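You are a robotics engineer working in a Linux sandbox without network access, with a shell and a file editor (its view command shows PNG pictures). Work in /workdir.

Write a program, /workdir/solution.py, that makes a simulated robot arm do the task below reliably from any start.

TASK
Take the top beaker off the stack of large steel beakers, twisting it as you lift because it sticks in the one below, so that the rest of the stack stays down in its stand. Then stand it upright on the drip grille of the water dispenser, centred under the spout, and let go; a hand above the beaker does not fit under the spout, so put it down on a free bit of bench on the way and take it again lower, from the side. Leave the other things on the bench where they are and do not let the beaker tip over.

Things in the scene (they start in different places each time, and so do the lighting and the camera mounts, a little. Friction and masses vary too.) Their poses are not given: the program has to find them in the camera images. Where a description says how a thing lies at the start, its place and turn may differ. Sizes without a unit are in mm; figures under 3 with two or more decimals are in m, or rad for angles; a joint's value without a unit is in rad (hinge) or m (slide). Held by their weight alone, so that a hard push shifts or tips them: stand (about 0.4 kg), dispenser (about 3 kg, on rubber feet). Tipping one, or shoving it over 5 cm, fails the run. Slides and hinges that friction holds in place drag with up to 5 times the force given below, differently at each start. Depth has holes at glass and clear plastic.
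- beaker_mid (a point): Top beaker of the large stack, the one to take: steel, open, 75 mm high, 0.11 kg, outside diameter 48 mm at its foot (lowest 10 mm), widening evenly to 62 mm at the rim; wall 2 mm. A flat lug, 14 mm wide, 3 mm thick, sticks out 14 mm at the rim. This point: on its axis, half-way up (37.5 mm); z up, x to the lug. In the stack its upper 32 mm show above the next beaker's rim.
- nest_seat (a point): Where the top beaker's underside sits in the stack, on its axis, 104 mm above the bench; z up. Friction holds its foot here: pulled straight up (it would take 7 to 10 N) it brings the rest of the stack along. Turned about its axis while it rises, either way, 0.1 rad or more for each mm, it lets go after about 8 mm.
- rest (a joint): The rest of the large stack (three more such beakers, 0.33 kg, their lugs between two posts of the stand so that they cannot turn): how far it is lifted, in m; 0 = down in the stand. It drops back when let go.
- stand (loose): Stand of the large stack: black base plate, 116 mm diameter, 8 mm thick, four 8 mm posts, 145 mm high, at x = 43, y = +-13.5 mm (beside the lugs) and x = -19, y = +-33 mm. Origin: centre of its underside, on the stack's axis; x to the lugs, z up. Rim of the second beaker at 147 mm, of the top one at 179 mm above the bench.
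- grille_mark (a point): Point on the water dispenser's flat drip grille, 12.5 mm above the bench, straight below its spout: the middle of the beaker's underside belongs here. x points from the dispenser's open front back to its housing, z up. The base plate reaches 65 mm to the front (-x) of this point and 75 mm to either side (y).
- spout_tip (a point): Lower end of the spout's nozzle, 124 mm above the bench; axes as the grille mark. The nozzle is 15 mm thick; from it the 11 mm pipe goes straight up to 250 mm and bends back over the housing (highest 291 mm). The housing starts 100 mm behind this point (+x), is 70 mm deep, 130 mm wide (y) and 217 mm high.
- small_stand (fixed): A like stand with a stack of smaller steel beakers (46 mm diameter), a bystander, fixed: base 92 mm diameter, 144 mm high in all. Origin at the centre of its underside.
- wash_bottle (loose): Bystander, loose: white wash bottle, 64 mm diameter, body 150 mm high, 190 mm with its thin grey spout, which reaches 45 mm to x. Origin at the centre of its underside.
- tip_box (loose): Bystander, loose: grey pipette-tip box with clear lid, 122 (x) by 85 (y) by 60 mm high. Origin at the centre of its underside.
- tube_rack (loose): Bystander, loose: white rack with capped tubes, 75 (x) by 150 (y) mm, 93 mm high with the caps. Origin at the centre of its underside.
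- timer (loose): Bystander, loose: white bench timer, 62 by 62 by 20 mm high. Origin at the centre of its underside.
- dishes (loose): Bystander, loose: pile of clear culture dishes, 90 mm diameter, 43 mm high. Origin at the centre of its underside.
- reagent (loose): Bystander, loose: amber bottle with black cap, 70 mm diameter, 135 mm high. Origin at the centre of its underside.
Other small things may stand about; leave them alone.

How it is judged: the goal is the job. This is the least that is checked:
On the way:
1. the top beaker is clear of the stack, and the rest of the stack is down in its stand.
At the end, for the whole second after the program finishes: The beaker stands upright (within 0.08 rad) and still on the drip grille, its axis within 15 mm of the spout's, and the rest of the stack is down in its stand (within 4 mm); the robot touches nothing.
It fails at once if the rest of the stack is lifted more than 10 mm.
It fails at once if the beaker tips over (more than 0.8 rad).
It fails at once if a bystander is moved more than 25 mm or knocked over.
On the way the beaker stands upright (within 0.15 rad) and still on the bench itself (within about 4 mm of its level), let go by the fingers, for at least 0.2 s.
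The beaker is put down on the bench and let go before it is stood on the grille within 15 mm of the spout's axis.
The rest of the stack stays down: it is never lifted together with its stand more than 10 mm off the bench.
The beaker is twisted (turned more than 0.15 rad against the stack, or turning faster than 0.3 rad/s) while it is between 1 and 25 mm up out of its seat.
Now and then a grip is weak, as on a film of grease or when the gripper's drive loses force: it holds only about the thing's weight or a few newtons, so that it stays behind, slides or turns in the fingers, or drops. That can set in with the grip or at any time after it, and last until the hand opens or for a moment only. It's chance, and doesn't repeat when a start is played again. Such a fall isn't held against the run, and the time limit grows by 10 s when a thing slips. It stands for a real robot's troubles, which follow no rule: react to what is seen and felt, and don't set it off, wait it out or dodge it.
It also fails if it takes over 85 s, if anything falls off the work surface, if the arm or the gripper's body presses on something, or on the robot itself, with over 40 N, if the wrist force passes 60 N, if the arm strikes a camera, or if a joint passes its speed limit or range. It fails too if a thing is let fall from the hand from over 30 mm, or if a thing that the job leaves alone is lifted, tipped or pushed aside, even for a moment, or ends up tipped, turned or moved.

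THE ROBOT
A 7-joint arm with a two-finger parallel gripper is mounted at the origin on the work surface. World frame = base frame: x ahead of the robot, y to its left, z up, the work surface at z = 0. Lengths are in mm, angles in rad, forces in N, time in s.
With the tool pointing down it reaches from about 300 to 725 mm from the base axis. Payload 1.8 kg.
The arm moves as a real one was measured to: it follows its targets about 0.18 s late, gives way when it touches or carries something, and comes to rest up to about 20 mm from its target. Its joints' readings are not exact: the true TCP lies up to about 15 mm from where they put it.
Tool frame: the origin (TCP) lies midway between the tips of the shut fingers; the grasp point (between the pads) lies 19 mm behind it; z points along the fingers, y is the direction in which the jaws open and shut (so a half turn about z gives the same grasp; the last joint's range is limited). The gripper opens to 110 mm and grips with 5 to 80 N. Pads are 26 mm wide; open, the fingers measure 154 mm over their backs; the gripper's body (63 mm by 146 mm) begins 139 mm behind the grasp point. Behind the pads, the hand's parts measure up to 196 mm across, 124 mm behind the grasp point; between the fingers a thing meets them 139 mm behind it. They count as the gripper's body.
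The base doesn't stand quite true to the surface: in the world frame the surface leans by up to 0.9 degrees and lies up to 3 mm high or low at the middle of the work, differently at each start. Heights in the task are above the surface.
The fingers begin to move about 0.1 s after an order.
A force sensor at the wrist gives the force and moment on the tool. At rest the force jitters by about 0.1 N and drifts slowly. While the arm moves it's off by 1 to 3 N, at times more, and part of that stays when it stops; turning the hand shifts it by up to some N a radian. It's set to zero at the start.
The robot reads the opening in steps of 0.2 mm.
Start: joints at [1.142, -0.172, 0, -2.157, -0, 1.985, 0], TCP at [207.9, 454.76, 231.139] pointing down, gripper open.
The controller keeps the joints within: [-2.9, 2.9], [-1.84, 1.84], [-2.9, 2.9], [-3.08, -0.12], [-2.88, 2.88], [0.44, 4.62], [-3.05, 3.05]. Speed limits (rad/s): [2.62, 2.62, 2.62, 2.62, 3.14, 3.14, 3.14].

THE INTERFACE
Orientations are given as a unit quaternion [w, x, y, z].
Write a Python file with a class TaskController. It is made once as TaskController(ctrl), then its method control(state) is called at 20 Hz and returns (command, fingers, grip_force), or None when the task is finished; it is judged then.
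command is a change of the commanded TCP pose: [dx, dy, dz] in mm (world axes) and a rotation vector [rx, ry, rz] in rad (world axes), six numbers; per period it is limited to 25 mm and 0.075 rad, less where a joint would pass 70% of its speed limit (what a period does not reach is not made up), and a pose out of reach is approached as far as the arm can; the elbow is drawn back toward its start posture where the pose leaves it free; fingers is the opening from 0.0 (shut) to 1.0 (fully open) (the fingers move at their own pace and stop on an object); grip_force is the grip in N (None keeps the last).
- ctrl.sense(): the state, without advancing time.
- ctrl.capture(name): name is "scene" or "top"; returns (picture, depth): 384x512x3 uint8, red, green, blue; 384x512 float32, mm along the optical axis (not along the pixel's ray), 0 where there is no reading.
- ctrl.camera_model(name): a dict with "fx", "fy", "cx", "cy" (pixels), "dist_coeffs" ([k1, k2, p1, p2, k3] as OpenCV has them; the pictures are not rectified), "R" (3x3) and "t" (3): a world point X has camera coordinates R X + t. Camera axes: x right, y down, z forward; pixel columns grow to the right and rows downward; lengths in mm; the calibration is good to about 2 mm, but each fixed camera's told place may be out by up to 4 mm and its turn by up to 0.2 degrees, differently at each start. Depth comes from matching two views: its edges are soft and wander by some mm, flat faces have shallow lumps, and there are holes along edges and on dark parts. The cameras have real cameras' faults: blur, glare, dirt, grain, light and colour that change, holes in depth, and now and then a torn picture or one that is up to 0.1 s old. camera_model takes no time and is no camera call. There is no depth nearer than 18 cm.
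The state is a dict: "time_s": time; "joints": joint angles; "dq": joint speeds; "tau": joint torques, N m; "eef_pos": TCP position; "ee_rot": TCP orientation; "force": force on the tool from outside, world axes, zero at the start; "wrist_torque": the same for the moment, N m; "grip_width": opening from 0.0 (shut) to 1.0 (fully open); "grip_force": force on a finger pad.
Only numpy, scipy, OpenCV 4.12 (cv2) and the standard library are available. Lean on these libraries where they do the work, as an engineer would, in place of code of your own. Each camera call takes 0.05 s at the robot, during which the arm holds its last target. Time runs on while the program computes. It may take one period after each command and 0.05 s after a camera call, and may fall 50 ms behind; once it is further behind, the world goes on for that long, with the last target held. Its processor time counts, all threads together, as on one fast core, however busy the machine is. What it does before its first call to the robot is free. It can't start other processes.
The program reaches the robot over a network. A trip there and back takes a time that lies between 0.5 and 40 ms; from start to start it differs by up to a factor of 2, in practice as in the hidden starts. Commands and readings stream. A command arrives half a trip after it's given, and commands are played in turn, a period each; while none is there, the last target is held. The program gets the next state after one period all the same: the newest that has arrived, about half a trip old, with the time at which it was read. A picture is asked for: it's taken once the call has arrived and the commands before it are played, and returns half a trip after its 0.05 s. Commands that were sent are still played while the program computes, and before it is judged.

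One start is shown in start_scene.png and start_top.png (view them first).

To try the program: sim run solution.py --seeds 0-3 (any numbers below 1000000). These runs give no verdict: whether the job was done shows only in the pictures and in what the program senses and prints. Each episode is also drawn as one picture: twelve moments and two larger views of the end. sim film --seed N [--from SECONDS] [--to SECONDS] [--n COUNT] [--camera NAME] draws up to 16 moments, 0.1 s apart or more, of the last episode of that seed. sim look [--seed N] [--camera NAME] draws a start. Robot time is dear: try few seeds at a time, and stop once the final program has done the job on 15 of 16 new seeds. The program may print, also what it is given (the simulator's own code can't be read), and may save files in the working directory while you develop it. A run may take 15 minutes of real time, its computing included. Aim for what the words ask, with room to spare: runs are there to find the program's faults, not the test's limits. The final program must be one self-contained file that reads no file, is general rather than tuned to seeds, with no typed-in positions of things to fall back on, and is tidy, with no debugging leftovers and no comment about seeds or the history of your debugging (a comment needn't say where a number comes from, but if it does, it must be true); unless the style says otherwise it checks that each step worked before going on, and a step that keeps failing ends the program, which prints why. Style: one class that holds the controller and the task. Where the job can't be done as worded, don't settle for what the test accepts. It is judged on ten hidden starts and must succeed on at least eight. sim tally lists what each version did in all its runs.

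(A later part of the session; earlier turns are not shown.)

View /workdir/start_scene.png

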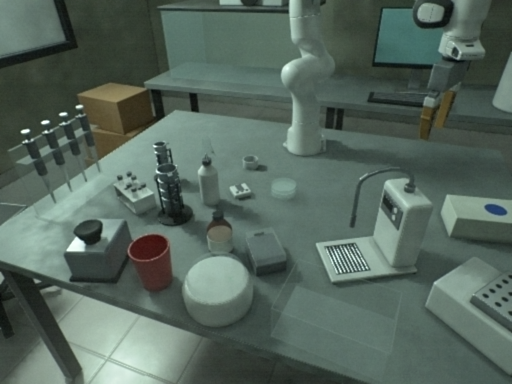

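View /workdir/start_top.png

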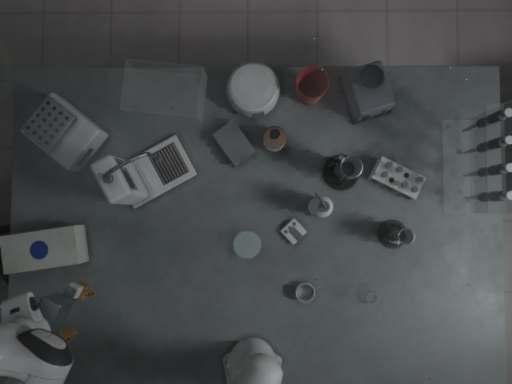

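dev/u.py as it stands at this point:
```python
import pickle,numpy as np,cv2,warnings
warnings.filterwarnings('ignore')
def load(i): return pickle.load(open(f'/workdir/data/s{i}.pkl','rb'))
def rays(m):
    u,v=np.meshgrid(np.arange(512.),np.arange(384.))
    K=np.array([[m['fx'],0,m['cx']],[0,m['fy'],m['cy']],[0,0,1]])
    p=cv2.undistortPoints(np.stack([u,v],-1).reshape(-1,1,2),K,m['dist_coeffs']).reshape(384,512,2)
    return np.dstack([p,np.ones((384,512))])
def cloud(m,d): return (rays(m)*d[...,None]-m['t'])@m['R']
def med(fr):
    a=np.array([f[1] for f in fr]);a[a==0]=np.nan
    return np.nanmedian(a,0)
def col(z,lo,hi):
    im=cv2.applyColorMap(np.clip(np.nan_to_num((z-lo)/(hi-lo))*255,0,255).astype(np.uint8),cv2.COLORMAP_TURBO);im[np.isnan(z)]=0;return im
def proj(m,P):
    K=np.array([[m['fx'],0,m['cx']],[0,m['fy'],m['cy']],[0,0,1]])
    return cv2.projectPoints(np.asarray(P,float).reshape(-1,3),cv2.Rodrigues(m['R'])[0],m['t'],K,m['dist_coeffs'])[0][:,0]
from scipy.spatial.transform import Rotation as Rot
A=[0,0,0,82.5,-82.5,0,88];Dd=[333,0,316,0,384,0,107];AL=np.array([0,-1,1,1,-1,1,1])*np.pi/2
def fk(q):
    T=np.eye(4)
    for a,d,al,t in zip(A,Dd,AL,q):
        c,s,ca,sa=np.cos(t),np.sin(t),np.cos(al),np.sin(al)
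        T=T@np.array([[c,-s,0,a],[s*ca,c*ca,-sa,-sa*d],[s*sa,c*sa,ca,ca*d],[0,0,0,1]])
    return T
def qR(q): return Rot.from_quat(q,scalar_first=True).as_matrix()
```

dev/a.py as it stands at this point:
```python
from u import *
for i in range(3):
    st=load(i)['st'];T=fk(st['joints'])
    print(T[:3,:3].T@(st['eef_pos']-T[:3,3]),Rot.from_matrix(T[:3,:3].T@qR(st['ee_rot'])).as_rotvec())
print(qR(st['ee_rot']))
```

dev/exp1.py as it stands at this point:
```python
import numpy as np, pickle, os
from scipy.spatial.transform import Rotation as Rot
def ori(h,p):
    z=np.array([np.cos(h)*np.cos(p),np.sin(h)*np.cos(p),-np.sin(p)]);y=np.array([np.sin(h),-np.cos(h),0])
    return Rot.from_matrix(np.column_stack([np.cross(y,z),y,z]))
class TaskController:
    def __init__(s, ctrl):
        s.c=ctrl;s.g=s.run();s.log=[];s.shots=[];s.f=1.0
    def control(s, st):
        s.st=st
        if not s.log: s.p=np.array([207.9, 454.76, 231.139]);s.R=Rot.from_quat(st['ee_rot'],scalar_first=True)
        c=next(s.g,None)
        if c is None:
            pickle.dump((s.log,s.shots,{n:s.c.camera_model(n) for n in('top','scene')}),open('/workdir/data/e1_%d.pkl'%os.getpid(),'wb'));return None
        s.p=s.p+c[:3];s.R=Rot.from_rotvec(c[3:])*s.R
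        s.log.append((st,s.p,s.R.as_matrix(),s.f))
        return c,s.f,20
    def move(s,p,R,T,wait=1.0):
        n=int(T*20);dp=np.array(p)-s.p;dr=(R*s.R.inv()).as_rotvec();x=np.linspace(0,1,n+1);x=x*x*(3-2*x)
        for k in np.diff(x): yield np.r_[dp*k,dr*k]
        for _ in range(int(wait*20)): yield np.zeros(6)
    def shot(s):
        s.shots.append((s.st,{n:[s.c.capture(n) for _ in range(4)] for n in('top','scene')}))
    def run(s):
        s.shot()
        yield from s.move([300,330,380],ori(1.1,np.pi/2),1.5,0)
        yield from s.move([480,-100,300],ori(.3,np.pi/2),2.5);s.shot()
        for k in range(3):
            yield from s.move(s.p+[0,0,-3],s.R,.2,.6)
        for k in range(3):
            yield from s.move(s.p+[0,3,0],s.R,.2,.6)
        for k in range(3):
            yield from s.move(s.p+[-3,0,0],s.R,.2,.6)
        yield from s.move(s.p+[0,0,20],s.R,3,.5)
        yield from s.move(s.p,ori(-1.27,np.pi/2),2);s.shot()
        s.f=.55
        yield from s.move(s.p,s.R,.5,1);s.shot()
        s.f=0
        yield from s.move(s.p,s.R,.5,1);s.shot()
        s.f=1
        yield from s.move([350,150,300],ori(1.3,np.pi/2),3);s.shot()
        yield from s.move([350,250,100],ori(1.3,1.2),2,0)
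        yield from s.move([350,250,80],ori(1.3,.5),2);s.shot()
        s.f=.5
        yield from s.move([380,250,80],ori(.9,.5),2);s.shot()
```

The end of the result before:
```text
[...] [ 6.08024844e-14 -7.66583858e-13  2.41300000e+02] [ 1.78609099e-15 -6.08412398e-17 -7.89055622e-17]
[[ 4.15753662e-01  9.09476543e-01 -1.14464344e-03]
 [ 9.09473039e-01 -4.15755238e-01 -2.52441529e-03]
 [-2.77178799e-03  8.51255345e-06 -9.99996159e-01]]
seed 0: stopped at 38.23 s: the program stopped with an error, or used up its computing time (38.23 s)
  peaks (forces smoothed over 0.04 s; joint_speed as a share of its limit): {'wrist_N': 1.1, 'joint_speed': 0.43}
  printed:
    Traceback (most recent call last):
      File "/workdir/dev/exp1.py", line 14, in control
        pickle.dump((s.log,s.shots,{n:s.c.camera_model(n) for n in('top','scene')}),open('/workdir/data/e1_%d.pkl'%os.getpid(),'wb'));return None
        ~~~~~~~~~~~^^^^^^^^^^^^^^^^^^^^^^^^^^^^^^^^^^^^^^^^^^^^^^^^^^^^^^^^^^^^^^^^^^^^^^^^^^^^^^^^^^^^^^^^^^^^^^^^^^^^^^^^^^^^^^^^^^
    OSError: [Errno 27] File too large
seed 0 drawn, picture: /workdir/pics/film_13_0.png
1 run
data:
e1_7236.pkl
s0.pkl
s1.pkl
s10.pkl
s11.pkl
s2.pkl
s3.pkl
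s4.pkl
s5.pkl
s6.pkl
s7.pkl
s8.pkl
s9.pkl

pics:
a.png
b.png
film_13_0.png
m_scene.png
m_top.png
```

```bash
cd /workdir; ls -la data/e1*; rm data/e1*; python3 - <<'E'
s=open('dev/exp1.py').read()
s=s.replace("pickle.dump((s.log,s.shots,{n","pickle.dump((s.log,{n")
s=s.replace("        s.shots.append((s.st,{n:[s.c.capture(n) for _ in range(4)] for n in('top','scene')}))","        s.shots.append(0);pickle.dump((s.st,{n:[s.c.capture(n) for _ in range(4)] for n in('top','scene')}),open('/workdir/data/e1_%d_%d.pkl'%(os.getpid(),len(s.shots)),'wb'))")
open('dev/exp1.py','w').write(s)
E
sim run dev/exp1.py --seeds 0-1; ls data
```

View /workdir/pics/film_13_0.png

```text
-rw-r--r-- 1 agent agent 67108864 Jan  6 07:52 data/e1_7236.pkl
seed 0: ran (39.53 s)
  peaks (forces smoothed over 0.04 s; joint_speed as a share of its limit): {'wrist_N': 1.1, 'joint_speed': 0.43}
seed 1: ran (40.05 s)
  peaks (forces smoothed over 0.04 s; joint_speed as a share of its limit): {'wrist_N': 14.17, 'joint_speed': 0.43}
seed 0 drawn, picture: /workdir/pics/film_15_0.png
seed 1 drawn, picture: /workdir/pics/film_15_1.png
2 run
e1_11278.pkl
e1_11278_1.pkl
e1_11278_2.pkl
e1_11278_3.pkl
e1_11278_4.pkl
e1_11278_5.pkl
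e1_11278_6.pkl
e1_11278_7.pkl
e1_11278_8.pkl
e1_11279.pkl
e1_11279_1.pkl
e1_11279_2.pkl
e1_11279_3.pkl
e1_11279_4.pkl
e1_11279_5.pkl
e1_11279_6.pkl
e1_11279_7.pkl
e1_11279_8.pkl
s0.pkl
s1.pkl
s10.pkl
s11.pkl
s2.pkl
s3.pkl
s4.pkl
s5.pkl
s6.pkl
s7.pkl
s8.pkl
s9.pkl
```

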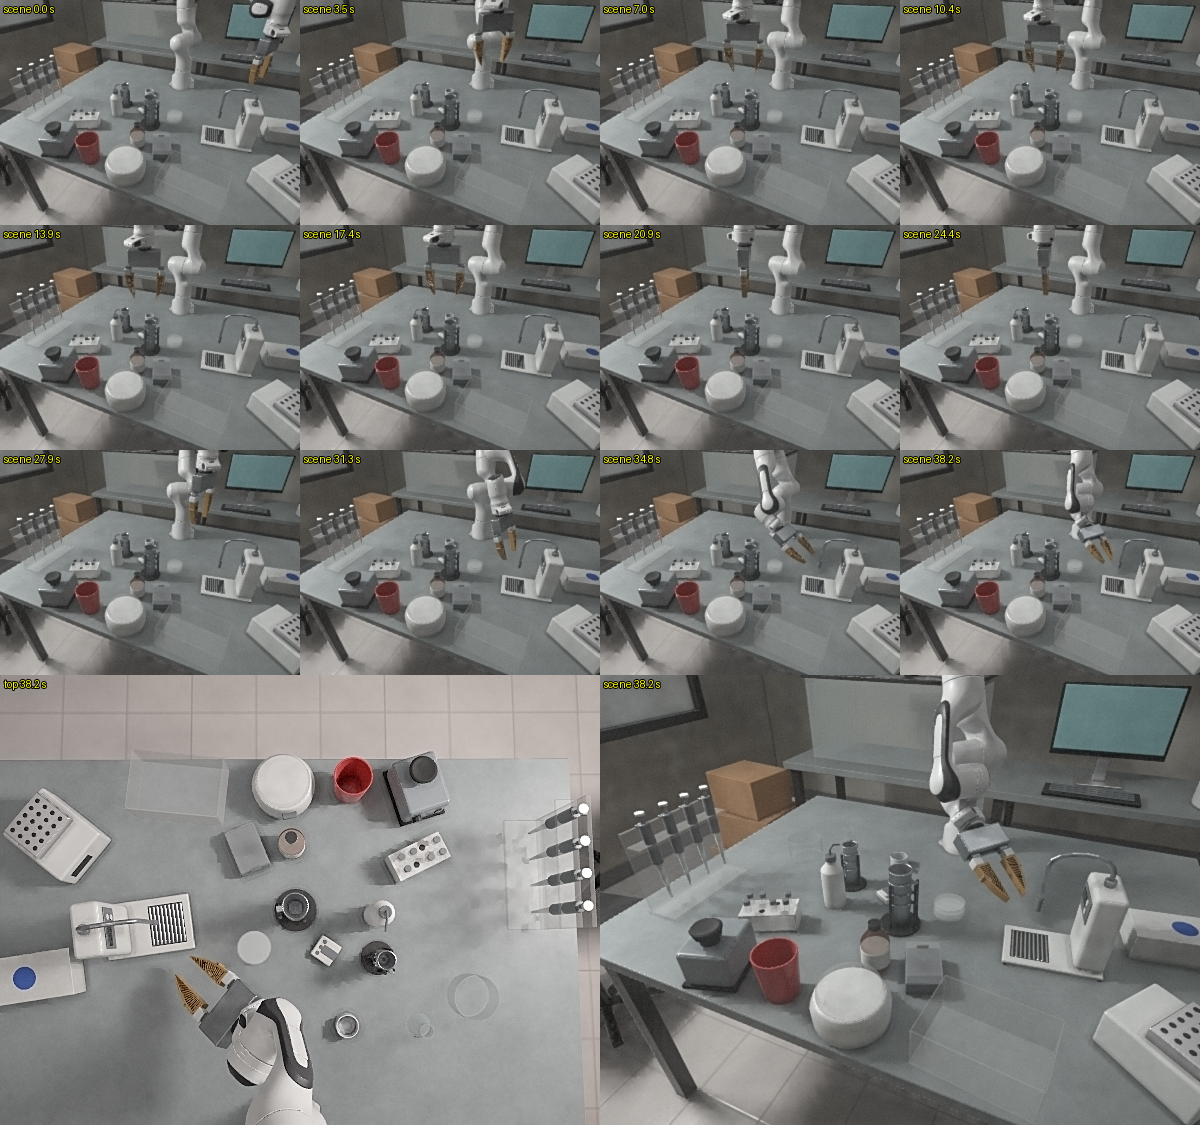

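```bash
cd /workdir; cat > dev/a.py <<'E'
from u import *
np.set_printoptions(precision=2,suppress=True,linewidth=200)
for p in (11278,11279):
    log,m=pickle.load(open(f'data/e1_{p}.pkl','rb'))
    print(p,m['top']['t'])
    for k,(st,pc,R,f) in enumerate(log):
        if k%8==0: print('%.2f'%st['time_s'],pc,st['eef_pos']-pc,Rot.from_matrix(qR(st['ee_rot'])@R.T).as_rotvec()*100,st['force'],st['wrist_torque'],'%.2f %.1f'%(st['grip_width'],st['grip_force']),st['joints'] if p==11278 else '')
E
python3 dev/a.py
```

```text
11278 [ -38.41  555.81 1320.13]
0.00 [208.2  454.35 231.62] [-0.5  -0.02 -1.98] [-0.    0.    0.01] [0. 0. 0.] [-0. -0. -0.] 1.00 0.0 [ 1.14 -0.17  0.   -2.16 -0.    1.99  0.  ]
0.96 [227.79 427.81 263.29] [-16.66  24.96 -32.65] [0.14 0.08 0.13] [-0.89  0.37 -0.53] [0.09 0.04 0.  ] 1.00 0.0 [ 1.14 -0.17 -0.01 -2.16 -0.    1.98  0.  ]
1.36 [263.11 379.98 320.37] [-24.53  37.37 -47.89] [ 0.54  0.88 -0.7 ] [-0.12  1.74 -0.98] [-0.   -0.01  0.01] 1.00 0.0 [ 1.1  -0.25 -0.05 -2.13 -0.    1.88 -0.06]
1.76 [293.18 339.24 368.97] [-18.84  28.23 -35.63] [ 1.26  0.73 -1.01] [-0.09  0.2  -0.4 ] [-0.08 -0.02  0.  ] 1.00 0.0 [ 1.05 -0.33 -0.11 -2.05 -0.02  1.73 -0.14]
2.16 [301.87 325.54 379.17] [-5.11 12.8  -9.31] [ 1.74  0.63 -0.93] [-0.1  -0.17  0.32] [-0.13 -0.06 -0.01] 1.00 0.0 [ 1.   -0.35 -0.13 -1.98 -0.03  1.64 -0.2 ]
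2.56 [322.3  276.72 370.09] [-13.91  47.     1.53] [1.13 0.63 4.83] [-0.37  0.9   0.59] [ 0.06  0.03 -0.  ] 1.00 0.0 [ 0.96 -0.35 -0.13 -1.97 -0.03  1.63 -0.21]
2.96 [358.22 190.91 354.12] [-18.75  64.19   8.25] [0.01 1.23 8.59] [-0.26  0.56  0.56] [ 0.02 -0.02  0.  ] 1.00 0.0 [ 0.86 -0.41 -0.17 -2.04 -0.06  1.63 -0.22]
3.36 [400.78  89.26 335.21] [-24.8   65.93  10.64] [-0.14  2.04 10.01] [ 0.17 -1.02 -0.49] [-0.01 -0.04  0.  ] 1.00 0.0 [ 0.71 -0.47 -0.25 -2.13 -0.11  1.65 -0.26]
3.76 [441.12  -7.12 317.28] [-27.4   60.08  10.36] [1.28 0.88 9.22] [ 0.76 -0.57  0.75] [-0.08 -0.01 -0.  ] 1.00 0.0 [ 0.54 -0.47 -0.34 -2.16 -0.14  1.71 -0.31]
4.16 [470.4  -77.08 304.26] [-26.05  43.03   1.76] [ 1.52 -0.14  6.13] [ 0.56 -2.52 -0.71] [-0.1  0.  -0. ] 1.00 0.0 [ 0.39 -0.4  -0.4  -2.15 -0.14  1.78 -0.36]
4.56 [ 480. -100.  300.] [-13.21   8.04  -4.37] [-0.61  0.23  0.53] [ 1.05  0.2  -0.62] [-0.09 -0.03 -0.  ] 1.00 0.0 [ 0.29 -0.3  -0.42 -2.09 -0.13  1.81 -0.39]
4.96 [ 480. -100.  300.] [-8.13 -0.17 -5.75] [-0.62  0.52 -1.36] [ 0.44 -0.03 -0.01] [-0.01 -0.01  0.01] 1.00 0.0 [ 0.23 -0.27 -0.38 -2.07 -0.11  1.82 -0.4 ]
5.36 [ 480. -100.  300.] [-8.3   0.38 -4.65] [-0.69  0.41 -1.38] [ 0.3  -0.14  0.23] [-0.01 -0.01 -0.01] 1.00 0.0 [ 0.17 -0.26 -0.33 -2.07 -0.1   1.82 -0.41]
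6.33 [ 480. -100.  297.] [-8.62  0.25 -1.99] [-0.81  0.6  -1.4 ] [ 0.3  -0.38  0.17] [-0.   -0.   -0.01] 1.00 0.0 [ 0.12 -0.26 -0.29 -2.07 -0.08  1.82 -0.42]
6.72 [ 480. -100.  297.] [-7.81 -0.18 -3.81] [-0.88  0.76 -1.43] [ 0.6  -0.16  0.12] [ 0.   -0.02  0.  ] 1.00 0.0 [ 0.08 -0.25 -0.25 -2.07 -0.07  1.82 -0.43]
7.12 [ 480. -100.  294.] [-7.82 -0.23 -0.59] [-0.92  0.73 -1.44] [ 0.15 -0.17  0.26] [-0.02  0.01  0.  ] 1.00 0.0 [ 0.04 -0.25 -0.22 -2.07 -0.07  1.82 -0.44]
7.53 [ 480. -100.  294.] [-6.72 -0.62 -2.64] [-1.    0.86 -1.46] [ 0.54 -0.18 -0.07] [-0.01 -0.02  0.  ] 1.00 0.0 [ 0.01 -0.24 -0.19 -2.07 -0.06  1.82 -0.45]
7.92 [ 480. -100.  291.] [-6.7  -0.65  0.62] [-1.02  0.82 -1.47] [0.42 0.06 0.29] [-0.01 -0.   -0.01] 1.00 0.0 [-0.01 -0.24 -0.17 -2.07 -0.05  1.82 -0.45]
8.32 [ 480. -100.  291.] [-5.61 -0.98 -1.46] [-1.07  0.95 -1.48] [ 0.4  -0.53  0.14] [ 0.   -0.02 -0.  ] 1.00 0.0 [-0.04 -0.24 -0.15 -2.07 -0.05  1.83 -0.45]
8.72 [480. -97. 291.] [-5.58 -3.75 -1.22] [-1.07  0.91 -1.5 ] [ 0.57 -0.35  0.2 ] [-0.04 -0.01 -0.  ] 1.00 0.0 [-0.06 -0.24 -0.13 -2.07 -0.04  1.83 -0.46]
9.12 [480. -97. 291.] [-5.01 -0.85 -0.95] [-1.09  0.87 -1.24] [ 0.32 -0.18  0.28] [-0.01 -0.01 -0.01] 1.00 0.0 [-0.07 -0.24 -0.11 -2.07 -0.04  1.83 -0.46]
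9.53 [480. -94. 291.] [-5.02 -3.93 -0.77] [-1.11  0.84 -1.48] [ 0.46 -0.4  -0.08] [-0.02 -0.01 -0.01] 1.00 0.0 [-0.09 -0.24 -0.1  -2.07 -0.04  1.83 -0.46]
9.93 [480. -94. 291.] [-4.46 -1.02 -0.61] [-1.12  0.81 -1.15] [ 0.61 -0.26 -0.01] [ 0.   -0.01  0.  ] 1.00 0.0 [-0.1  -0.24 -0.08 -2.07 -0.03  1.83 -0.46]
10.32 [480. -91. 291.] [-4.49 -4.13 -0.52] [-1.12  0.8  -1.35] [ 0.41 -0.38  0.24] [-0.03 -0.01  0.  ] 1.00 0.0 [-0.11 -0.24 -0.08 -2.07 -0.03  1.83 -0.46]
10.72 [480. -91. 291.] [-3.93 -1.22 -0.42] [-1.12  0.78 -0.96] [ 0.34 -0.39  0.04] [-0.02 -0.02 -0.01] 1.00 0.0 [-0.11 -0.24 -0.06 -2.07 -0.03  1.83 -0.46]
11.12 [477. -91. 291.] [-1.03 -1.62 -0.41] [-1.13  0.78 -1.16] [ 0.41 -0.29  0.08] [-0.01 -0.01  0.  ] 1.00 0.0 [-0.12 -0.24 -0.06 -2.07 -0.03  1.83 -0.46]
11.53 [477. -91. 291.] [-1.97 -1.96 -1.47] [-1.13  1.01 -1.32] [ 0.32 -0.28  0.03] [-0.01 -0.02 -0.  ] 1.00 0.0 [-0.13 -0.24 -0.05 -2.07 -0.03  1.83 -0.46]
11.93 [474. -91. 291.] [ 0.97 -1.9  -1.53] [-1.14  1.02 -1.4 ] [ 0.35 -0.3   0.22] [-0.01 -0.02 -0.  ] 1.00 0.0 [-0.13 -0.24 -0.05 -2.07 -0.03  1.83 -0.46]
12.32 [474. -91. 291.] [-0.11 -2.29 -2.77] [-1.11  1.29 -1.5 ] [ 0.36 -0.07  0.02] [ 0.   -0.01  0.  ] 1.00 0.0 [-0.14 -0.24 -0.04 -2.07 -0.02  1.83 -0.46]
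12.72 [471. -91. 291.] [ 2.83 -2.24 -2.82] [-1.11  1.3  -1.5 ] [0.43 0.03 0.24] [-0.   -0.02  0.  ] 1.00 0.0 [-0.14 -0.24 -0.04 -2.07 -0.02  1.83 -0.46]
13.12 [471. -91. 291.] [ 1.76 -2.68 -4.05] [-1.06  1.56 -1.5 ] [ 0.55 -0.25  0.18] [-0.   -0.04  0.  ] 1.00 0.0 [-0.14 -0.24 -0.04 -2.08 -0.02  1.83 -0.46]
13.53 [471.   -91.   291.39] [ 1.79 -2.57 -4.42] [-1.06  1.55 -1.49] [ 0.56 -0.37  0.26] [-0.01 -0.03 -0.01] 1.00 0.0 [-0.15 -0.24 -0.04 -2.08 -0.02  1.83 -0.46]
13.93 [471.   -91.   293.41] [ 1.81 -2.58 -6.01] [-1.07  1.46 -1.49] [ 0.47 -0.36  0.34] [-0.01 -0.03 -0.01] 1.00 0.0 [-0.15 -0.24 -0.03 -2.08 -0.02  1.83 -0.46]
14.32 [471.   -91.   296.63] [ 1.97 -2.58 -7.6 ] [-1.12  1.13 -1.49] [ 0.49 -0.05 -0.01] [-0.02 -0.02 -0.  ] 1.00 0.0 [-0.15 -0.24 -0.03 -2.08 -0.02  1.83 -0.46]
14.72 [471.  -91.  300.5] [ 2.16 -2.58 -9.28] [-1.19  0.68 -1.49] [ 0.31 -0.33 -0.01] [-0.01 -0.01  0.  ] 1.00 0.0 [-0.15 -0.24 -0.03 -2.08 -0.02  1.83 -0.46]
15.12 [471.   -91.   304.44] [  2.38  -2.58 -10.78] [-1.27  0.18 -1.49] [ 0.19 -0.09  0.09] [ 0.    0.02 -0.01] 1.00 0.0 [-0.16 -0.25 -0.03 -2.08 -0.02  1.83 -0.46]
15.53 [471.   -91.   307.87] [  2.66  -2.61 -11.82] [-1.35 -0.31 -1.49] [ 0.13 -0.27 -0.12] [-0.01  0.03 -0.  ] 1.00 0.0 [-0.16 -0.25 -0.03 -2.08 -0.02  1.83 -0.46]
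15.93 [471.   -91.   310.25] [  3.04  -2.66 -11.23] [-1.38 -0.49 -1.5 ] [ 0.49 -0.01 -0.27] [-0.    0.03 -0.01] 1.00 0.0 [-0.16 -0.26 -0.03 -2.07 -0.02  1.82 -0.46]
16.32 [471. -91. 311.] [  3.12  -2.68 -10.12] [-1.38 -0.5  -1.5 ] [ 0.31 -0.2   0.15] [-0.01  0.03 -0.01] 1.00 0.0 [-0.16 -0.26 -0.02 -2.07 -0.02  1.82 -0.46]
16.73 [471. -91. 311.] [ 3.13 -2.68 -9.83] [-1.38 -0.5  -1.5 ] [ 0.44 -0.07 -0.05] [-0.01  0.01 -0.  ] 1.00 0.0 [-0.16 -0.26 -0.02 -2.06 -0.02  1.82 -0.46]
17.12 [471. -91. 311.] [ 3.09 -2.83 -9.84] [-1.22 -0.45 10.98] [0.39 0.06 0.41] [0.   0.02 0.02] 1.00 0.0 [-0.16 -0.26 -0.02 -2.06 -0.02  1.82 -0.46]
17.52 [471. -91. 311.] [ 2.84 -3.98 -9.81] [-1.11 -0.4  26.9 ] [ 0.48  0.6  -0.84] [-0.02  0.01 -0.  ] 1.00 0.0 [-0.19 -0.26 -0.   -2.06 -0.01  1.82 -0.26]
17.93 [471. -91. 311.] [ 2.89 -3.71 -9.78] [-1.37 -0.28 31.72] [0.5  0.18 0.34] [ 0.   -0.02 -0.  ] 1.00 0.0 [-0.23 -0.26  0.03 -2.06 -0.    1.82  0.15]
18.32 [471. -91. 311.] [ 2.93 -4.01 -9.75] [-1.59 -0.24 26.96] [ 0.78 -0.6   0.81] [-0.01 -0.03 -0.  ] 1.00 0.0 [-0.26 -0.26  0.07 -2.06  0.    1.82  0.6 ]
18.73 [471. -91. 311.] [ 2.65 -4.27 -9.78] [-1.69 -0.21 12.68] [ 0.22 -0.74  0.06] [-0.03 -0.04 -0.01] 1.00 0.0 [-0.28 -0.26  0.09 -2.06  0.01  1.82  0.94]
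19.12 [471. -91. 311.] [ 2.5  -4.32 -9.77] [-1.68 -0.25  2.72] [ 0.25 -1.2   0.22] [-0.02 -0.07 -0.  ] 1.00 0.0 [-0.28 -0.26  0.09 -2.06  0.01  1.82  1.04]
19.52 [471. -91. 311.] [ 2.49 -4.32 -9.79] [-1.68 -0.25  2.28] [ 0.41 -1.11  0.01] [-0.02 -0.06 -0.03] 1.00 0.0 [-0.28 -0.26  0.09 -2.06  0.01  1.82  1.04]
20.49 [471. -91. 311.] [ 2.38 -4.78 -9.74] [-1.56 -0.28  2.1 ] [ 0.12 -0.93 -0.  ] [-0.04 -0.07 -0.01] 1.00 0.0 [-0.28 -0.26  0.08 -2.06  0.01  1.82  1.05]
20.89 [471. -91. 311.] [ 2.47 -4.25 -9.68] [-1.38 -0.33  2.08] [ 0.27 -1.13  0.07] [-0.03 -0.06 -0.01] 0.55 0.0 [-0.27 -0.26  0.07 -2.06  0.01  1.82  1.05]
21.29 [471. -91. 311.] [ 2.57 -3.64 -9.62] [-1.17 -0.39  2.05] [ 0.39 -0.75  0.05] [-0.03 -0.07 -0.01] 0.55 0.0 [-0.26 -0.26  0.07 -2.06  0.01  1.82  1.05]
21.69 [471. -91. 311.] [ 2.67 -3.13 -9.55] [-0.99 -0.44  2.03] [ 0.18 -0.78  0.18] [-0.04 -0.06 -0.01] 0.55 0.0 [-0.25 -0.26  0.06 -2.06  0.01  1.82  1.05]
22.66 [471. -91. 311.] [ 2.74 -2.67 -9.51] [-0.82 -0.48  2.  ] [ 0.18 -0.85  0.13] [-0.03 -0.07 -0.01] 0.37 0.0 [-0.25 -0.26  0.05 -2.06  0.01  1.82  1.05]
23.06 [471. -91. 311.] [ 2.81 -2.29 -9.48] [-0.69 -0.51  1.99] [ 0.09 -0.99  0.18] [-0.03 -0.06 -0.  ] 0.00 0.0 [-0.24 -0.26  0.05 -2.06  0.01  1.82  1.05]
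23.46 [471. -91. 311.] [ 2.86 -1.98 -9.47] [-0.58 -0.53  1.97] [ 0.27 -0.92  0.3 ] [-0.06 -0.06 -0.01] 0.00 0.0 [-0.24 -0.26  0.04 -2.06  0.01  1.82  1.05]
23.86 [471. -91. 311.] [ 2.91 -1.69 -9.45] [-0.47 -0.56  1.96] [ 0.2  -0.98  0.01] [-0.05 -0.05 -0.01] 0.00 0.0 [-0.23 -0.26  0.04 -2.06  0.01  1.82  1.05]
24.82 [466.44 -81.92 310.59] [ 7.48 -9.23 -9.06] [-0.34 -0.52 -7.45] [ 0.17 -1.18 -0.39] [-0.1  -0.07 -0.01] 0.54 0.0 [-0.23 -0.26  0.03 -2.06  0.01  1.81  1.05]
25.23 [452.09 -53.34 309.28] [ 19.11 -19.04  -4.12] [ -0.28  -0.24 -22.52] [ 1.38 -2.15  0.44] [-0.07 -0.1  -0.01] 1.00 0.0 [-0.19 -0.27  0.03 -2.07  0.01  1.8   0.94]
25.62 [431.29 -11.91 307.39] [ 23.8  -25.56  -2.63] [ -0.32  -0.15 -30.66] [ 0.03 -1.53  0.05] [-0.04 -0.07 -0.01] 1.00 0.0 [-0.11 -0.33  0.03 -2.13  0.01  1.8   0.65]
26.02 [407.48  35.52 305.23] [ 24.72 -27.    -2.  ] [ -0.23  -0.18 -34.13] [-0.1  -1.01  0.07] [-0.03 -0.03 -0.03] 1.00 0.0 [-0.   -0.41  0.02 -2.2   0.01  1.8   0.28]
26.43 [384.09  82.1  303.1 ] [ 23.03 -24.13  -2.05] [  0.01  -0.14 -33.  ] [ 1.14 -0.81 -0.22] [-0.01 -0.   -0.  ] 1.00 0.0 [ 0.13 -0.47  0.01 -2.26  0.01  1.79 -0.11]
26.82 [364.58 120.96 301.33] [ 18.95 -17.39  -2.56] [  0.26  -0.03 -27.26] [-1.41 -0.21 -0.26] [-0.03  0.02  0.  ] 1.00 0.0 [ 0.25 -0.52  0.01 -2.3   0.01  1.79 -0.46]
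27.23 [352.38 145.26 300.22] [12.98 -7.13 -3.39] [  0.41   0.12 -16.86] [-0.08  0.17  0.2 ] [-0.03  0.02  0.01] 1.00 0.0 [ 0.35 -0.54  0.   -2.32  0.01  1.79 -0.73]
27.62 [350. 150. 300.] [ 6.33  4.73 -4.21] [ 0.42  0.24 -3.82] [-0.24  0.37  0.42] [-0.01  0.02 -0.  ] 1.00 0.0 [ 0.4  -0.54  0.   -2.33  0.01  1.79 -0.86]
28.02 [350. 150. 300.] [ 6.03  5.08 -4.31] [ 0.47  0.27 -2.14] [-0.05  0.14  0.07] [-0.06  0.01 -0.01] 1.00 0.0 [ 0.41 -0.54  0.   -2.33  0.01  1.79 -0.87]
28.43 [350. 150. 300.] [ 6.04  5.09 -4.3 ] [ 0.48  0.27 -2.07] [-0.16  0.16  0.19] [-0.06  0.02 -0.01] 1.00 0.0 [ 0.41 -0.54  0.   -2.33  0.01  1.79 -0.87]
29.39 [350.   158.12 283.77] [ 4.97 -3.49 10.51] [-2.53  1.37 -2.03] [-0.23  0.41  0.37] [-0.06 -0.02 -0.01] 1.00 0.0 [ 0.41 -0.54  0.   -2.33  0.01  1.79 -0.88]
29.79 [350.   181.64 236.72] [  4.65 -18.06  29.46] [-7.8   2.86 -1.71] [-0.26  1.12  0.43] [-0.14  0.02 -0.  ] 1.00 0.0 [ 0.41 -0.55 -0.01 -2.42  0.03  1.88 -0.88]
30.19 [350.   211.17 177.67] [  4.3  -20.41  33.1 ] [-8.67  3.18 -1.42] [-0.17 -0.34  0.59] [-0.35  0.07  0.  ] 1.00 0.0 [ 0.45 -0.55 -0.03 -2.58  0.11  2.11 -0.91]
30.59 [350.   237.09 125.82] [ -1.01 -17.8   30.65] [-6.45  1.92 -1.23] [ 0.55 -0.39  0.03] [-0.58  0.2  -0.  ] 1.00 0.0 [ 0.51 -0.54 -0.07 -2.76  0.22  2.38 -0.99]
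30.99 [350.   249.82 100.37] [-3.46 -8.18 11.94] [-2.73  1.4  -1.  ] [-0.3   0.48  0.63] [-0.78  0.23  0.01] 1.00 0.0 [ 0.61 -0.46 -0.13 -2.85  0.37  2.6  -1.11]
31.39 [350.   250.    98.38] [-2.94 -2.26  0.16] [-5.68  2.7  -0.85] [-0.28  0.42  0.64] [-0.81  0.23  0.01] 1.00 0.0 [ 0.66 -0.42 -0.17 -2.86  0.44  2.66 -1.17]
31.79 [350.   250.    93.67] [ 1.62 -1.09 -1.27] [-11.76   4.66  -0.74] [0.29 0.81 0.39] [-1.02  0.3   0.  ] 1.00 0.0 [ 0.76 -0.42 -0.31 -2.9   0.62  2.75 -1.38]
32.19 [350.   250.    87.77] [ 4.07 -4.89 -4.52] [-14.94   5.08  -0.6 ] [-0.07  0.2   0.73] [-1.36  0.42  0.  ] 1.00 0.0 [ 1.01 -0.46 -0.64 -2.95  0.96  2.85 -1.83]
32.59 [350.   250.    82.58] [ 3.08 -9.52 -6.58] [-13.83   4.09  -0.72] [-0.24 -0.75  1.01] [-1.72  0.51 -0.05] 1.00 0.0 [ 1.23 -0.55 -1.05 -2.95  1.27  2.86 -2.34]
32.99 [350.   250.    80.04] [-7.9  -4.87 -6.42] [-5.63  3.11  0.15] [-0.36 -0.49  0.15] [-1.95  0.6   0.03] 1.00 0.0 [ 1.31 -0.58 -1.32 -2.95  1.39  2.72 -2.66]
33.39 [350. 250.  80.] [-6.98  0.26  0.06] [ 0.93  1.6  -0.37] [-0.41  0.27  0.98] [-1.96  0.59  0.01] 1.00 0.0 [ 1.33 -0.58 -1.4  -2.95  1.42  2.65 -2.74]
33.79 [350. 250.  80.] [-6.19  0.8  -0.04] [ 1.53  1.75 -0.41] [-0.03 -0.34  0.88] [-1.99  0.61  0.  ] 1.00 0.0 [ 1.33 -0.53 -1.4  -2.94  1.45  2.6  -2.75]
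34.76 [350.48 250.    80.  ] [-7.8   1.55 -2.74] [0.52 2.13 0.99] [ 0.13 -0.07  0.82] [-1.99  0.59  0.01] 1.00 0.0 [ 1.32 -0.46 -1.37 -2.94  1.48  2.55 -2.75]
35.16 [355.56 250.    80.  ] [-5.53  1.5   0.57] [1.04 1.61 4.51] [ 0.38 -0.72  0.63] [-1.98  0.68  0.02] 0.50 0.0 [ 1.3  -0.45 -1.33 -2.94  1.54  2.54 -2.78]
35.56 [363.88 250.    80.  ] [-4.12  3.28  2.14] [1.88 1.16 7.14] [ 0.17 -0.72  0.94] [-1.93  0.82 -0.  ] 0.50 0.0 [ 1.29 -0.44 -1.29 -2.95  1.73  2.55 -2.86]
35.96 [372.55 250.    80.  ] [-4.42  4.17  3.83] [2.3  0.92 6.96] [-0.07  0.06  0.8 ] [-1.77  1.04  0.02] 0.50 0.0 [ 1.25 -0.44 -1.2  -2.97  1.99  2.57 -2.99]
36.36 [378.71 250.    80.  ] [-2.6   2.37  6.33] [1.86 0.96 4.41] [-0.67 -0.55  0.49] [-1.65  1.22  0.01] 0.50 0.0 [ 1.09 -0.37 -0.96 -3.01  2.21  2.51 -3.02]
36.76 [380. 250.  80.] [-2.14  1.83  1.29] [0.62 1.47 1.14] [-0.15  0.08  0.75] [-1.6   1.31  0.01] 0.50 0.0 [ 0.97 -0.31 -0.77 -3.02  2.33  2.47 -3.02]
37.16 [380. 250.  80.] [-1.73  0.92  0.57] [0.32 1.46 0.77] [-0.03 -0.05  0.93] [-1.58  1.3   0.  ] 0.50 0.0 [ 0.95 -0.31 -0.76 -3.02  2.34  2.47 -3.02]
37.56 [380. 250.  80.] [-1.73  0.92  0.58] [0.32 1.46 0.78] [0.11 0.01 0.83] [-1.57  1.31  0.01] 0.50 0.0 [ 0.95 -0.31 -0.76 -3.02  2.34  2.47 -3.02]
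11279 [ -17.7   554.71 1342.72]
0.00 [208.2  454.35 231.62] [-0.5  -0.02 -1.98] [-0.    0.    0.01] [0. 0. 0.] [ 0.   -0.01  0.  ] 1.00 0.0 
1.02 [227.79 427.81 263.29] [-16.96  25.14 -32.83] [0.12 0.08 0.2 ] [-0.3   0.39 -0.16] [ 0.09  0.03 -0.  ] 1.00 0.0 
1.42 [263.11 379.98 320.37] [-25.31  38.41 -49.22] [ 0.51  0.89 -0.66] [ 0.75  0.17 -0.22] [-0.   -0.01  0.01] 1.00 0.0 
1.82 [293.18 339.24 368.97] [-19.52  29.15 -36.74] [ 1.25  0.74 -0.98] [0.4  0.64 0.86] [-0.08 -0.04 -0.01] 1.00 0.0 
2.22 [301.87 325.54 379.17] [-5.31 13.03 -9.62] [ 1.74  0.64 -0.92] [ 0.78 -0.46  0.13] [-0.12 -0.05  0.01] 1.00 0.0 
2.62 [322.3  276.72 370.09] [-14.45  47.75   1.57] [1.16 0.64 4.99] [0.22 1.05 1.31] [0.05 0.03 0.01] 1.00 0.0 
3.02 [358.22 190.91 354.12] [-19.43  66.1    8.53] [0.03 1.2  8.91] [ 0.02  0.19 -0.49] [ 0.02 -0.03 -0.01] 1.00 0.0 
3.42 [400.78  89.26 335.21] [-25.67  68.08  11.05] [-0.15  2.05 10.4 ] [1.15 0.19 1.11] [-0.01 -0.04 -0.  ] 1.00 0.0 
3.82 [441.12  -7.12 317.28] [-28.08  62.11  10.65] [1.24 0.92 9.6 ] [ 0.72 -0.33 -0.37] [-0.09  0.01  0.  ] 1.00 0.0 
4.22 [470.4  -77.08 304.26] [-26.66  44.66   2.14] [ 1.57 -0.14  6.41] [ 0.04 -0.91 -0.04] [-0.1   0.   -0.01] 1.00 0.0 
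4.62 [ 480. -100.  300.] [-13.5    8.68  -4.23] [-0.61  0.21  0.65] [ 0.3  -0.39  0.22] [-0.08 -0.01 -0.01] 1.00 0.0 
5.02 [ 480. -100.  300.] [-8.15 -0.25 -5.79] [-0.61  0.53 -1.36] [-0.34 -0.15  0.25] [-0.02 -0.01  0.01] 1.00 0.0 
5.42 [ 480. -100.  300.] [-8.28  0.39 -4.65] [-0.69  0.41 -1.37] [-0.18  0.05  0.01] [-0.02  0.    0.01] 1.00 0.0 
6.45 [ 480. -100.  297.] [-8.63  0.25 -1.98] [-0.82  0.6  -1.4 ] [-0.4  -0.03  0.12] [-0.01  0.01 -0.01] 1.00 0.0 
6.85 [ 480. -100.  297.] [-7.82 -0.19 -3.81] [-0.88  0.76 -1.43] [-0.22  0.11  0.03] [-0.02  0.    0.02] 1.00 0.0 
7.25 [ 480. -100.  294.] [-7.84 -0.23 -0.57] [-0.91  0.73 -1.45] [-0.48 -0.03  0.15] [-0.01  0.   -0.01] 1.00 0.0 
7.65 [ 480. -100.  294.] [-6.72 -0.62 -2.64] [-1.    0.86 -1.46] [-0.26 -0.1   0.03] [-0.01 -0.    0.01] 1.00 0.0 
8.05 [ 480. -100.  291.] [-6.72 -0.65  0.64] [-1.02  0.82 -1.47] [-0.43  0.21  0.18] [-0.01  0.   -0.  ] 1.00 0.0 
8.45 [ 480. -100.  291.] [-5.6  -0.97 -1.44] [-1.07  0.94 -1.48] [-0.16  0.06 -0.08] [-0.01 -0.01  0.  ] 1.00 0.0 
8.85 [480. -97. 291.] [-5.59 -3.79 -1.22] [-1.07  0.91 -1.5 ] [-0.31 -0.24  0.08] [-0.03  0.01 -0.  ] 1.00 0.0 
9.25 [480. -97. 291.] [-5.   -0.85 -0.94] [-1.09  0.86 -1.24] [-0.04  0.06  0.08] [ 0.01 -0.    0.  ] 1.00 0.0 
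9.65 [480. -94. 291.] [-5.04 -3.99 -0.78] [-1.11  0.84 -1.48] [-0.18 -0.36  0.03] [-0.02 -0.02 -0.  ] 1.00 0.0 
10.05 [480. -94. 291.] [-4.46 -1.03 -0.62] [-1.12  0.82 -1.15] [-0.31  0.13  0.23] [-0. -0.  0.] 1.00 0.0 
10.45 [480. -91. 291.] [-4.49 -4.17 -0.52] [-1.12  0.8  -1.35] [-0.24 -0.1   0.29] [-0.03  0.01 -0.  ] 1.00 0.0 
10.85 [480. -91. 291.] [-3.92 -1.21 -0.41] [-1.12  0.78 -0.96] [-0.35  0.07  0.15] [ 0.01 -0.   -0.  ] 1.00 0.0 
11.25 [477. -91. 291.] [-1.02 -1.62 -0.38] [-1.13  0.78 -1.15] [-0.1   0.02  0.15] [-0.   -0.01  0.01] 1.00 0.0 
11.65 [477. -91. 291.] [-1.97 -1.95 -1.47] [-1.13  1.01 -1.33] [-0.09 -0.09  0.02] [-0.01 -0.01  0.  ] 1.00 0.0 
12.05 [474. -91. 291.] [ 0.98 -1.9  -1.51] [-1.14  1.02 -1.4 ] [-0.14 -0.16  0.14] [ 0.   -0.01 -0.  ] 1.00 0.0 
12.45 [474. -91. 291.] [-0.11 -2.31 -2.76] [-1.11  1.28 -1.5 ] [-0.19 -0.15  0.3 ] [-0.01 -0.   -0.02] 1.00 0.0 
12.85 [471. -91. 291.] [ 2.85 -2.23 -2.81] [-1.11  1.3  -1.49] [-0.06  0.17  0.42] [ 0.   -0.03  0.  ] 1.00 0.0 
13.25 [471. -91. 291.] [ 1.76 -2.69 -4.04] [-1.06  1.55 -1.51] [-0.23 -0.05  0.22] [-0.01 -0.01 -0.  ] 1.00 0.0 
13.65 [471.   -91.   291.39] [ 1.79 -2.57 -4.41] [-1.06  1.55 -1.49] [-0.09  0.03  0.21] [-0.   -0.01 -0.  ] 1.00 0.0 
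14.05 [471.   -91.   293.41] [ 1.81 -2.58 -6.03] [-1.07  1.47 -1.49] [-0.12 -0.    0.18] [-0.01 -0.02  0.01] 1.00 0.0 
14.45 [471.   -91.   296.63] [ 1.97 -2.57 -7.64] [-1.12  1.14 -1.49] [-0.7   0.12  0.02] [-0.   -0.01  0.01] 1.00 0.0 
14.85 [471.  -91.  300.5] [ 2.17 -2.58 -9.32] [-1.19  0.69 -1.49] [-0.35  0.07  0.33] [0.   0.01 0.  ] 1.00 0.0 
15.25 [471.   -91.   304.44] [  2.37  -2.58 -10.83] [-1.27  0.19 -1.49] [-0.27  0.04 -0.21] [0.   0.01 0.01] 1.00 0.0 
15.65 [471.   -91.   307.87] [  2.64  -2.6  -11.87] [-1.35 -0.29 -1.5 ] [-0.38 -0.09 -0.24] [ 0.    0.04 -0.  ] 1.00 0.0 
16.05 [471.   -91.   310.25] [  3.04  -2.68 -11.28] [-1.38 -0.49 -1.5 ] [-0.39 -0.1  -0.07] [0.01 0.02 0.02] 1.00 0.0 
16.45 [471. -91. 311.] [  3.12  -2.69 -10.14] [-1.38 -0.49 -1.5 ] [-0.21 -0.06  0.  ] [ 0.01  0.04 -0.01] 1.00 0.0 
16.85 [471. -91. 311.] [ 3.14 -2.68 -9.83] [-1.38 -0.5  -1.5 ] [-0.42 -0.04  0.05] [-0.    0.03  0.01] 1.00 0.0 
17.25 [471. -91. 311.] [ 3.1  -2.81 -9.84] [-1.24 -0.45 11.02] [-0.26  0.15 -0.13] [0.02 0.04 0.  ] 1.00 0.0 
17.65 [471. -91. 311.] [ 2.83 -4.   -9.82] [-1.11 -0.4  27.61] [-0.71 -0.36 -0.04] [0.01 0.03 0.01] 1.00 0.0 
18.05 [471. -91. 311.] [ 2.9  -3.7  -9.78] [-1.36 -0.28 32.68] [-0.04  0.55  0.09] [ 0.02 -0.    0.  ] 1.00 0.0 
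18.45 [471. -91. 311.] [ 2.93 -4.01 -9.76] [-1.59 -0.23 27.85] [-0.87  0.64  0.24] [ 0.02 -0.02 -0.01] 1.00 0.0 
18.85 [471. -91. 311.] [ 2.66 -4.27 -9.78] [-1.69 -0.21 13.17] [-0.17  0.97  0.34] [ 0.01 -0.04 -0.02] 1.00 0.0 
19.25 [471. -91. 311.] [ 2.5  -4.32 -9.78] [-1.68 -0.25  2.75] [-0.37  0.23  0.34] [ 0.   -0.06 -0.01] 1.00 0.0 
19.65 [471. -91. 311.] [ 2.49 -4.31 -9.8 ] [-1.68 -0.25  2.28] [-0.37  0.39 -0.03] [ 0.01 -0.06 -0.01] 1.00 0.0 
20.68 [471. -91. 311.] [ 2.38 -4.79 -9.75] [-1.56 -0.28  2.1 ] [-0.48  0.43 -0.01] [ 0.02 -0.04 -0.  ] 1.00 0.0 
21.07 [471. -91. 311.] [ 2.47 -4.25 -9.68] [-1.39 -0.33  2.08] [-0.67  0.33  0.03] [ 0.   -0.05 -0.01] 0.55 0.0 
21.48 [471. -91. 311.] [ 2.58 -3.66 -9.61] [-1.17 -0.39  2.05] [-0.44  0.59  0.16] [-0.   -0.04 -0.  ] 0.55 0.0 
21.88 [471. -91. 311.] [ 2.67 -3.13 -9.56] [-0.99 -0.43  2.03] [-0.48  0.33  0.13] [-0.01 -0.05 -0.01] 0.55 0.0 
22.91 [471. -91. 311.] [ 2.74 -2.67 -9.52] [-0.82 -0.47  2.  ] [-0.48  0.46  0.17] [-0.01 -0.05 -0.  ] 0.40 0.0 
23.31 [471. -91. 311.] [ 2.81 -2.3  -9.48] [-0.69 -0.51  1.99] [-0.56  0.26  0.15] [-0.01 -0.05 -0.01] 0.00 0.0 
23.71 [471. -91. 311.] [ 2.87 -1.99 -9.47] [-0.58 -0.53  1.97] [-0.37  0.44  0.1 ] [-0.03 -0.04 -0.01] 0.00 0.0 
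24.11 [471. -91. 311.] [ 2.91 -1.69 -9.45] [-0.48 -0.55  1.96] [-0.53  0.52  0.04] [-0.03 -0.05 -0.01] 0.00 0.0 
25.14 [466.44 -81.92 310.59] [ 7.48 -9.39 -9.06] [-0.34 -0.53 -7.49] [-0.14  0.07  0.34] [-0.07 -0.04  0.  ] 0.51 0.0 
25.54 [452.09 -53.34 309.28] [ 19.3  -19.59  -4.18] [ -0.28  -0.24 -23.1 ] [-0.31 -0.33 -0.78] [-0.04 -0.09 -0.01] 1.00 0.0 
25.94 [431.29 -11.91 307.39] [ 24.22 -26.43  -2.6 ] [ -0.31  -0.14 -31.55] [-0.29 -0.16  0.49] [-0.01 -0.06 -0.01] 1.00 0.0 
26.34 [407.48  35.52 305.23] [ 25.23 -28.03  -1.97] [ -0.23  -0.18 -35.18] [-0.01  0.34 -0.23] [-0.   -0.02 -0.01] 1.00 0.0 
26.74 [384.09  82.1  303.1 ] [ 23.55 -25.14  -2.01] [  0.    -0.14 -34.05] [-1.07 -0.24  0.79] [-0.01  0.   -0.  ] 1.00 0.0 
27.14 [364.58 120.96 301.33] [ 19.4  -18.26  -2.52] [  0.26  -0.03 -28.16] [ 0.02 -0.01  0.33] [-0.03  0.02 -0.01] 1.00 0.0 
27.54 [352.38 145.26 300.22] [13.27 -7.68 -3.36] [  0.41   0.12 -17.46] [ 0.81 -0.12  0.49] [-0.03  0.01 -0.  ] 1.00 0.0 
27.94 [350. 150. 300.] [ 6.4   4.61 -4.2 ] [ 0.42  0.24 -3.97] [0.07 0.23 0.22] [-0.03  0.03  0.01] 1.00 0.0 
28.34 [350. 150. 300.] [ 6.03  5.1  -4.31] [ 0.47  0.28 -2.14] [ 0.44 -0.1   0.03] [-0.07  0.   -0.02] 1.00 0.0 
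28.74 [350. 150. 300.] [ 6.03  5.09 -4.31] [ 0.47  0.28 -2.07] [0.25 0.05 0.18] [-0.06 -0.   -0.  ] 1.00 0.0 
29.77 [350.   158.12 283.77] [ 5.1  -3.44 10.68] [-2.52  1.34 -2.03] [-0.3   0.22  0.66] [-0.04 -0.03 -0.  ] 1.00 0.0 
30.18 [350.   181.64 236.72] [  4.62 -18.55  30.44] [-7.96  2.9  -1.72] [-0.47  0.43  0.42] [-0.14  0.01  0.01] 1.00 0.0 
30.57 [350.   211.17 177.67] [  4.37 -21.01  34.32] [-8.9   3.25 -1.43] [ 1.49 -0.34  0.06] [-0.34  0.06 -0.  ] 1.00 0.0 
30.98 [350.   237.09 125.82] [ -0.93 -18.37  31.71] [-6.68  1.98 -1.24] [ 0.48 -0.64 -0.6 ] [-0.6   0.19  0.01] 1.00 0.0 
31.38 [350.   249.82 100.37] [  7.61 -14.18  17.65] [-2.64 -0.59 -2.56] [ 2.34 -4.    3.41] [-1.8  -0.71 -0.61] 1.00 2.2 
31.77 [350.   250.    98.38] [11.29 -9.38  6.2 ] [-5.4  0.2 -3.1] [ 2.29 -4.81  3.19] [-2.04 -0.64 -0.67] 1.00 2.4 
32.17 [350.   250.    93.67] [13.14 -6.97  3.89] [-11.78   2.68  -2.81] [ 2.03 -2.76  1.94] [-1.49 -0.42 -0.51] 1.00 1.5 
32.58 [350.   250.    87.77] [11.75 -7.89 -1.27] [-15.42   4.04  -1.92] [ 1.93 -1.02  0.72] [-1.4  -0.07 -0.37] 1.00 0.8 
32.98 [350.   250.    82.58] [  6.97 -11.16  -5.23] [-14.34   3.78  -1.37] [ 0.8  -0.39  0.86] [-1.67  0.11 -0.42] 1.00 0.8 
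33.38 [350.   250.    80.04] [  2.4  -11.62  -5.12] [-6.35  2.5  -1.94] [ 3.21 -1.66 -2.18] [-2.5   0.19 -1.09] 1.00 1.7 
33.77 [350. 250.  80.] [  1.88 -10.33  -4.11] [-0.87  1.74 -2.85] [ 2.35 -2.46 -2.25] [-2.86  0.54 -0.97] 1.00 1.7 
34.17 [350. 250.  80.] [ 2.09 -9.65 -4.51] [-0.31  1.84 -2.68] [ 1.19 -4.03 -0.46] [-2.61  0.48 -0.84] 1.00 1.7 
35.21 [350.48 250.    80.  ] [ 1.92 -9.15 -5.1 ] [-0.74  1.84 -1.61] [ 0.84 -4.2   0.41] [-2.44  0.39 -0.81] 1.00 1.7 
35.61 [355.56 250.    80.  ] [ 13.89 -16.    -2.28] [-1.45  0.96  0.39] [ 2.88 -5.71  0.32] [-2.69  0.25 -1.47] 0.50 2.9 
36.01 [363.88 250.    80.  ] [  7.19 -12.59  -2.41] [-0.12  1.08  3.96] [ 0.48 -5.31  0.5 ] [-2.42  0.59 -1.01] 0.50 2.2 
36.41 [372.55 250.    80.  ] [ -1.21 -11.07  -3.23] [0.4  1.17 4.99] [ -5.31 -12.17   5.27] [-2.01  1.23  0.11] 0.50 6.3 
36.81 [378.71 250.    80.  ] [ -8.14 -10.35  -2.8 ] [-0.14  2.25  3.31] [ -7.66 -10.16   5.23] [-1.7   1.45  0.38] 0.50 6.0 
37.21 [380. 250.  80.] [-8.71 -7.34 -2.81] [-0.07  2.23  0.21] [-7.71 -9.78  6.76] [-1.33  1.36  0.38] 0.50 6.1 
37.61 [380. 250.  80.] [-8.83 -7.42 -2.83] [-0.19  2.18 -0.09] [-7.36 -9.23  6.24] [-1.4   1.41  0.37] 0.50 5.9 
38.01 [380. 250.  80.] [-8.83 -7.41 -2.82] [-0.19  2.17 -0.09] [-7.28 -9.42  6.23] [-1.39  1.41  0.38] 0.50 5.9
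```

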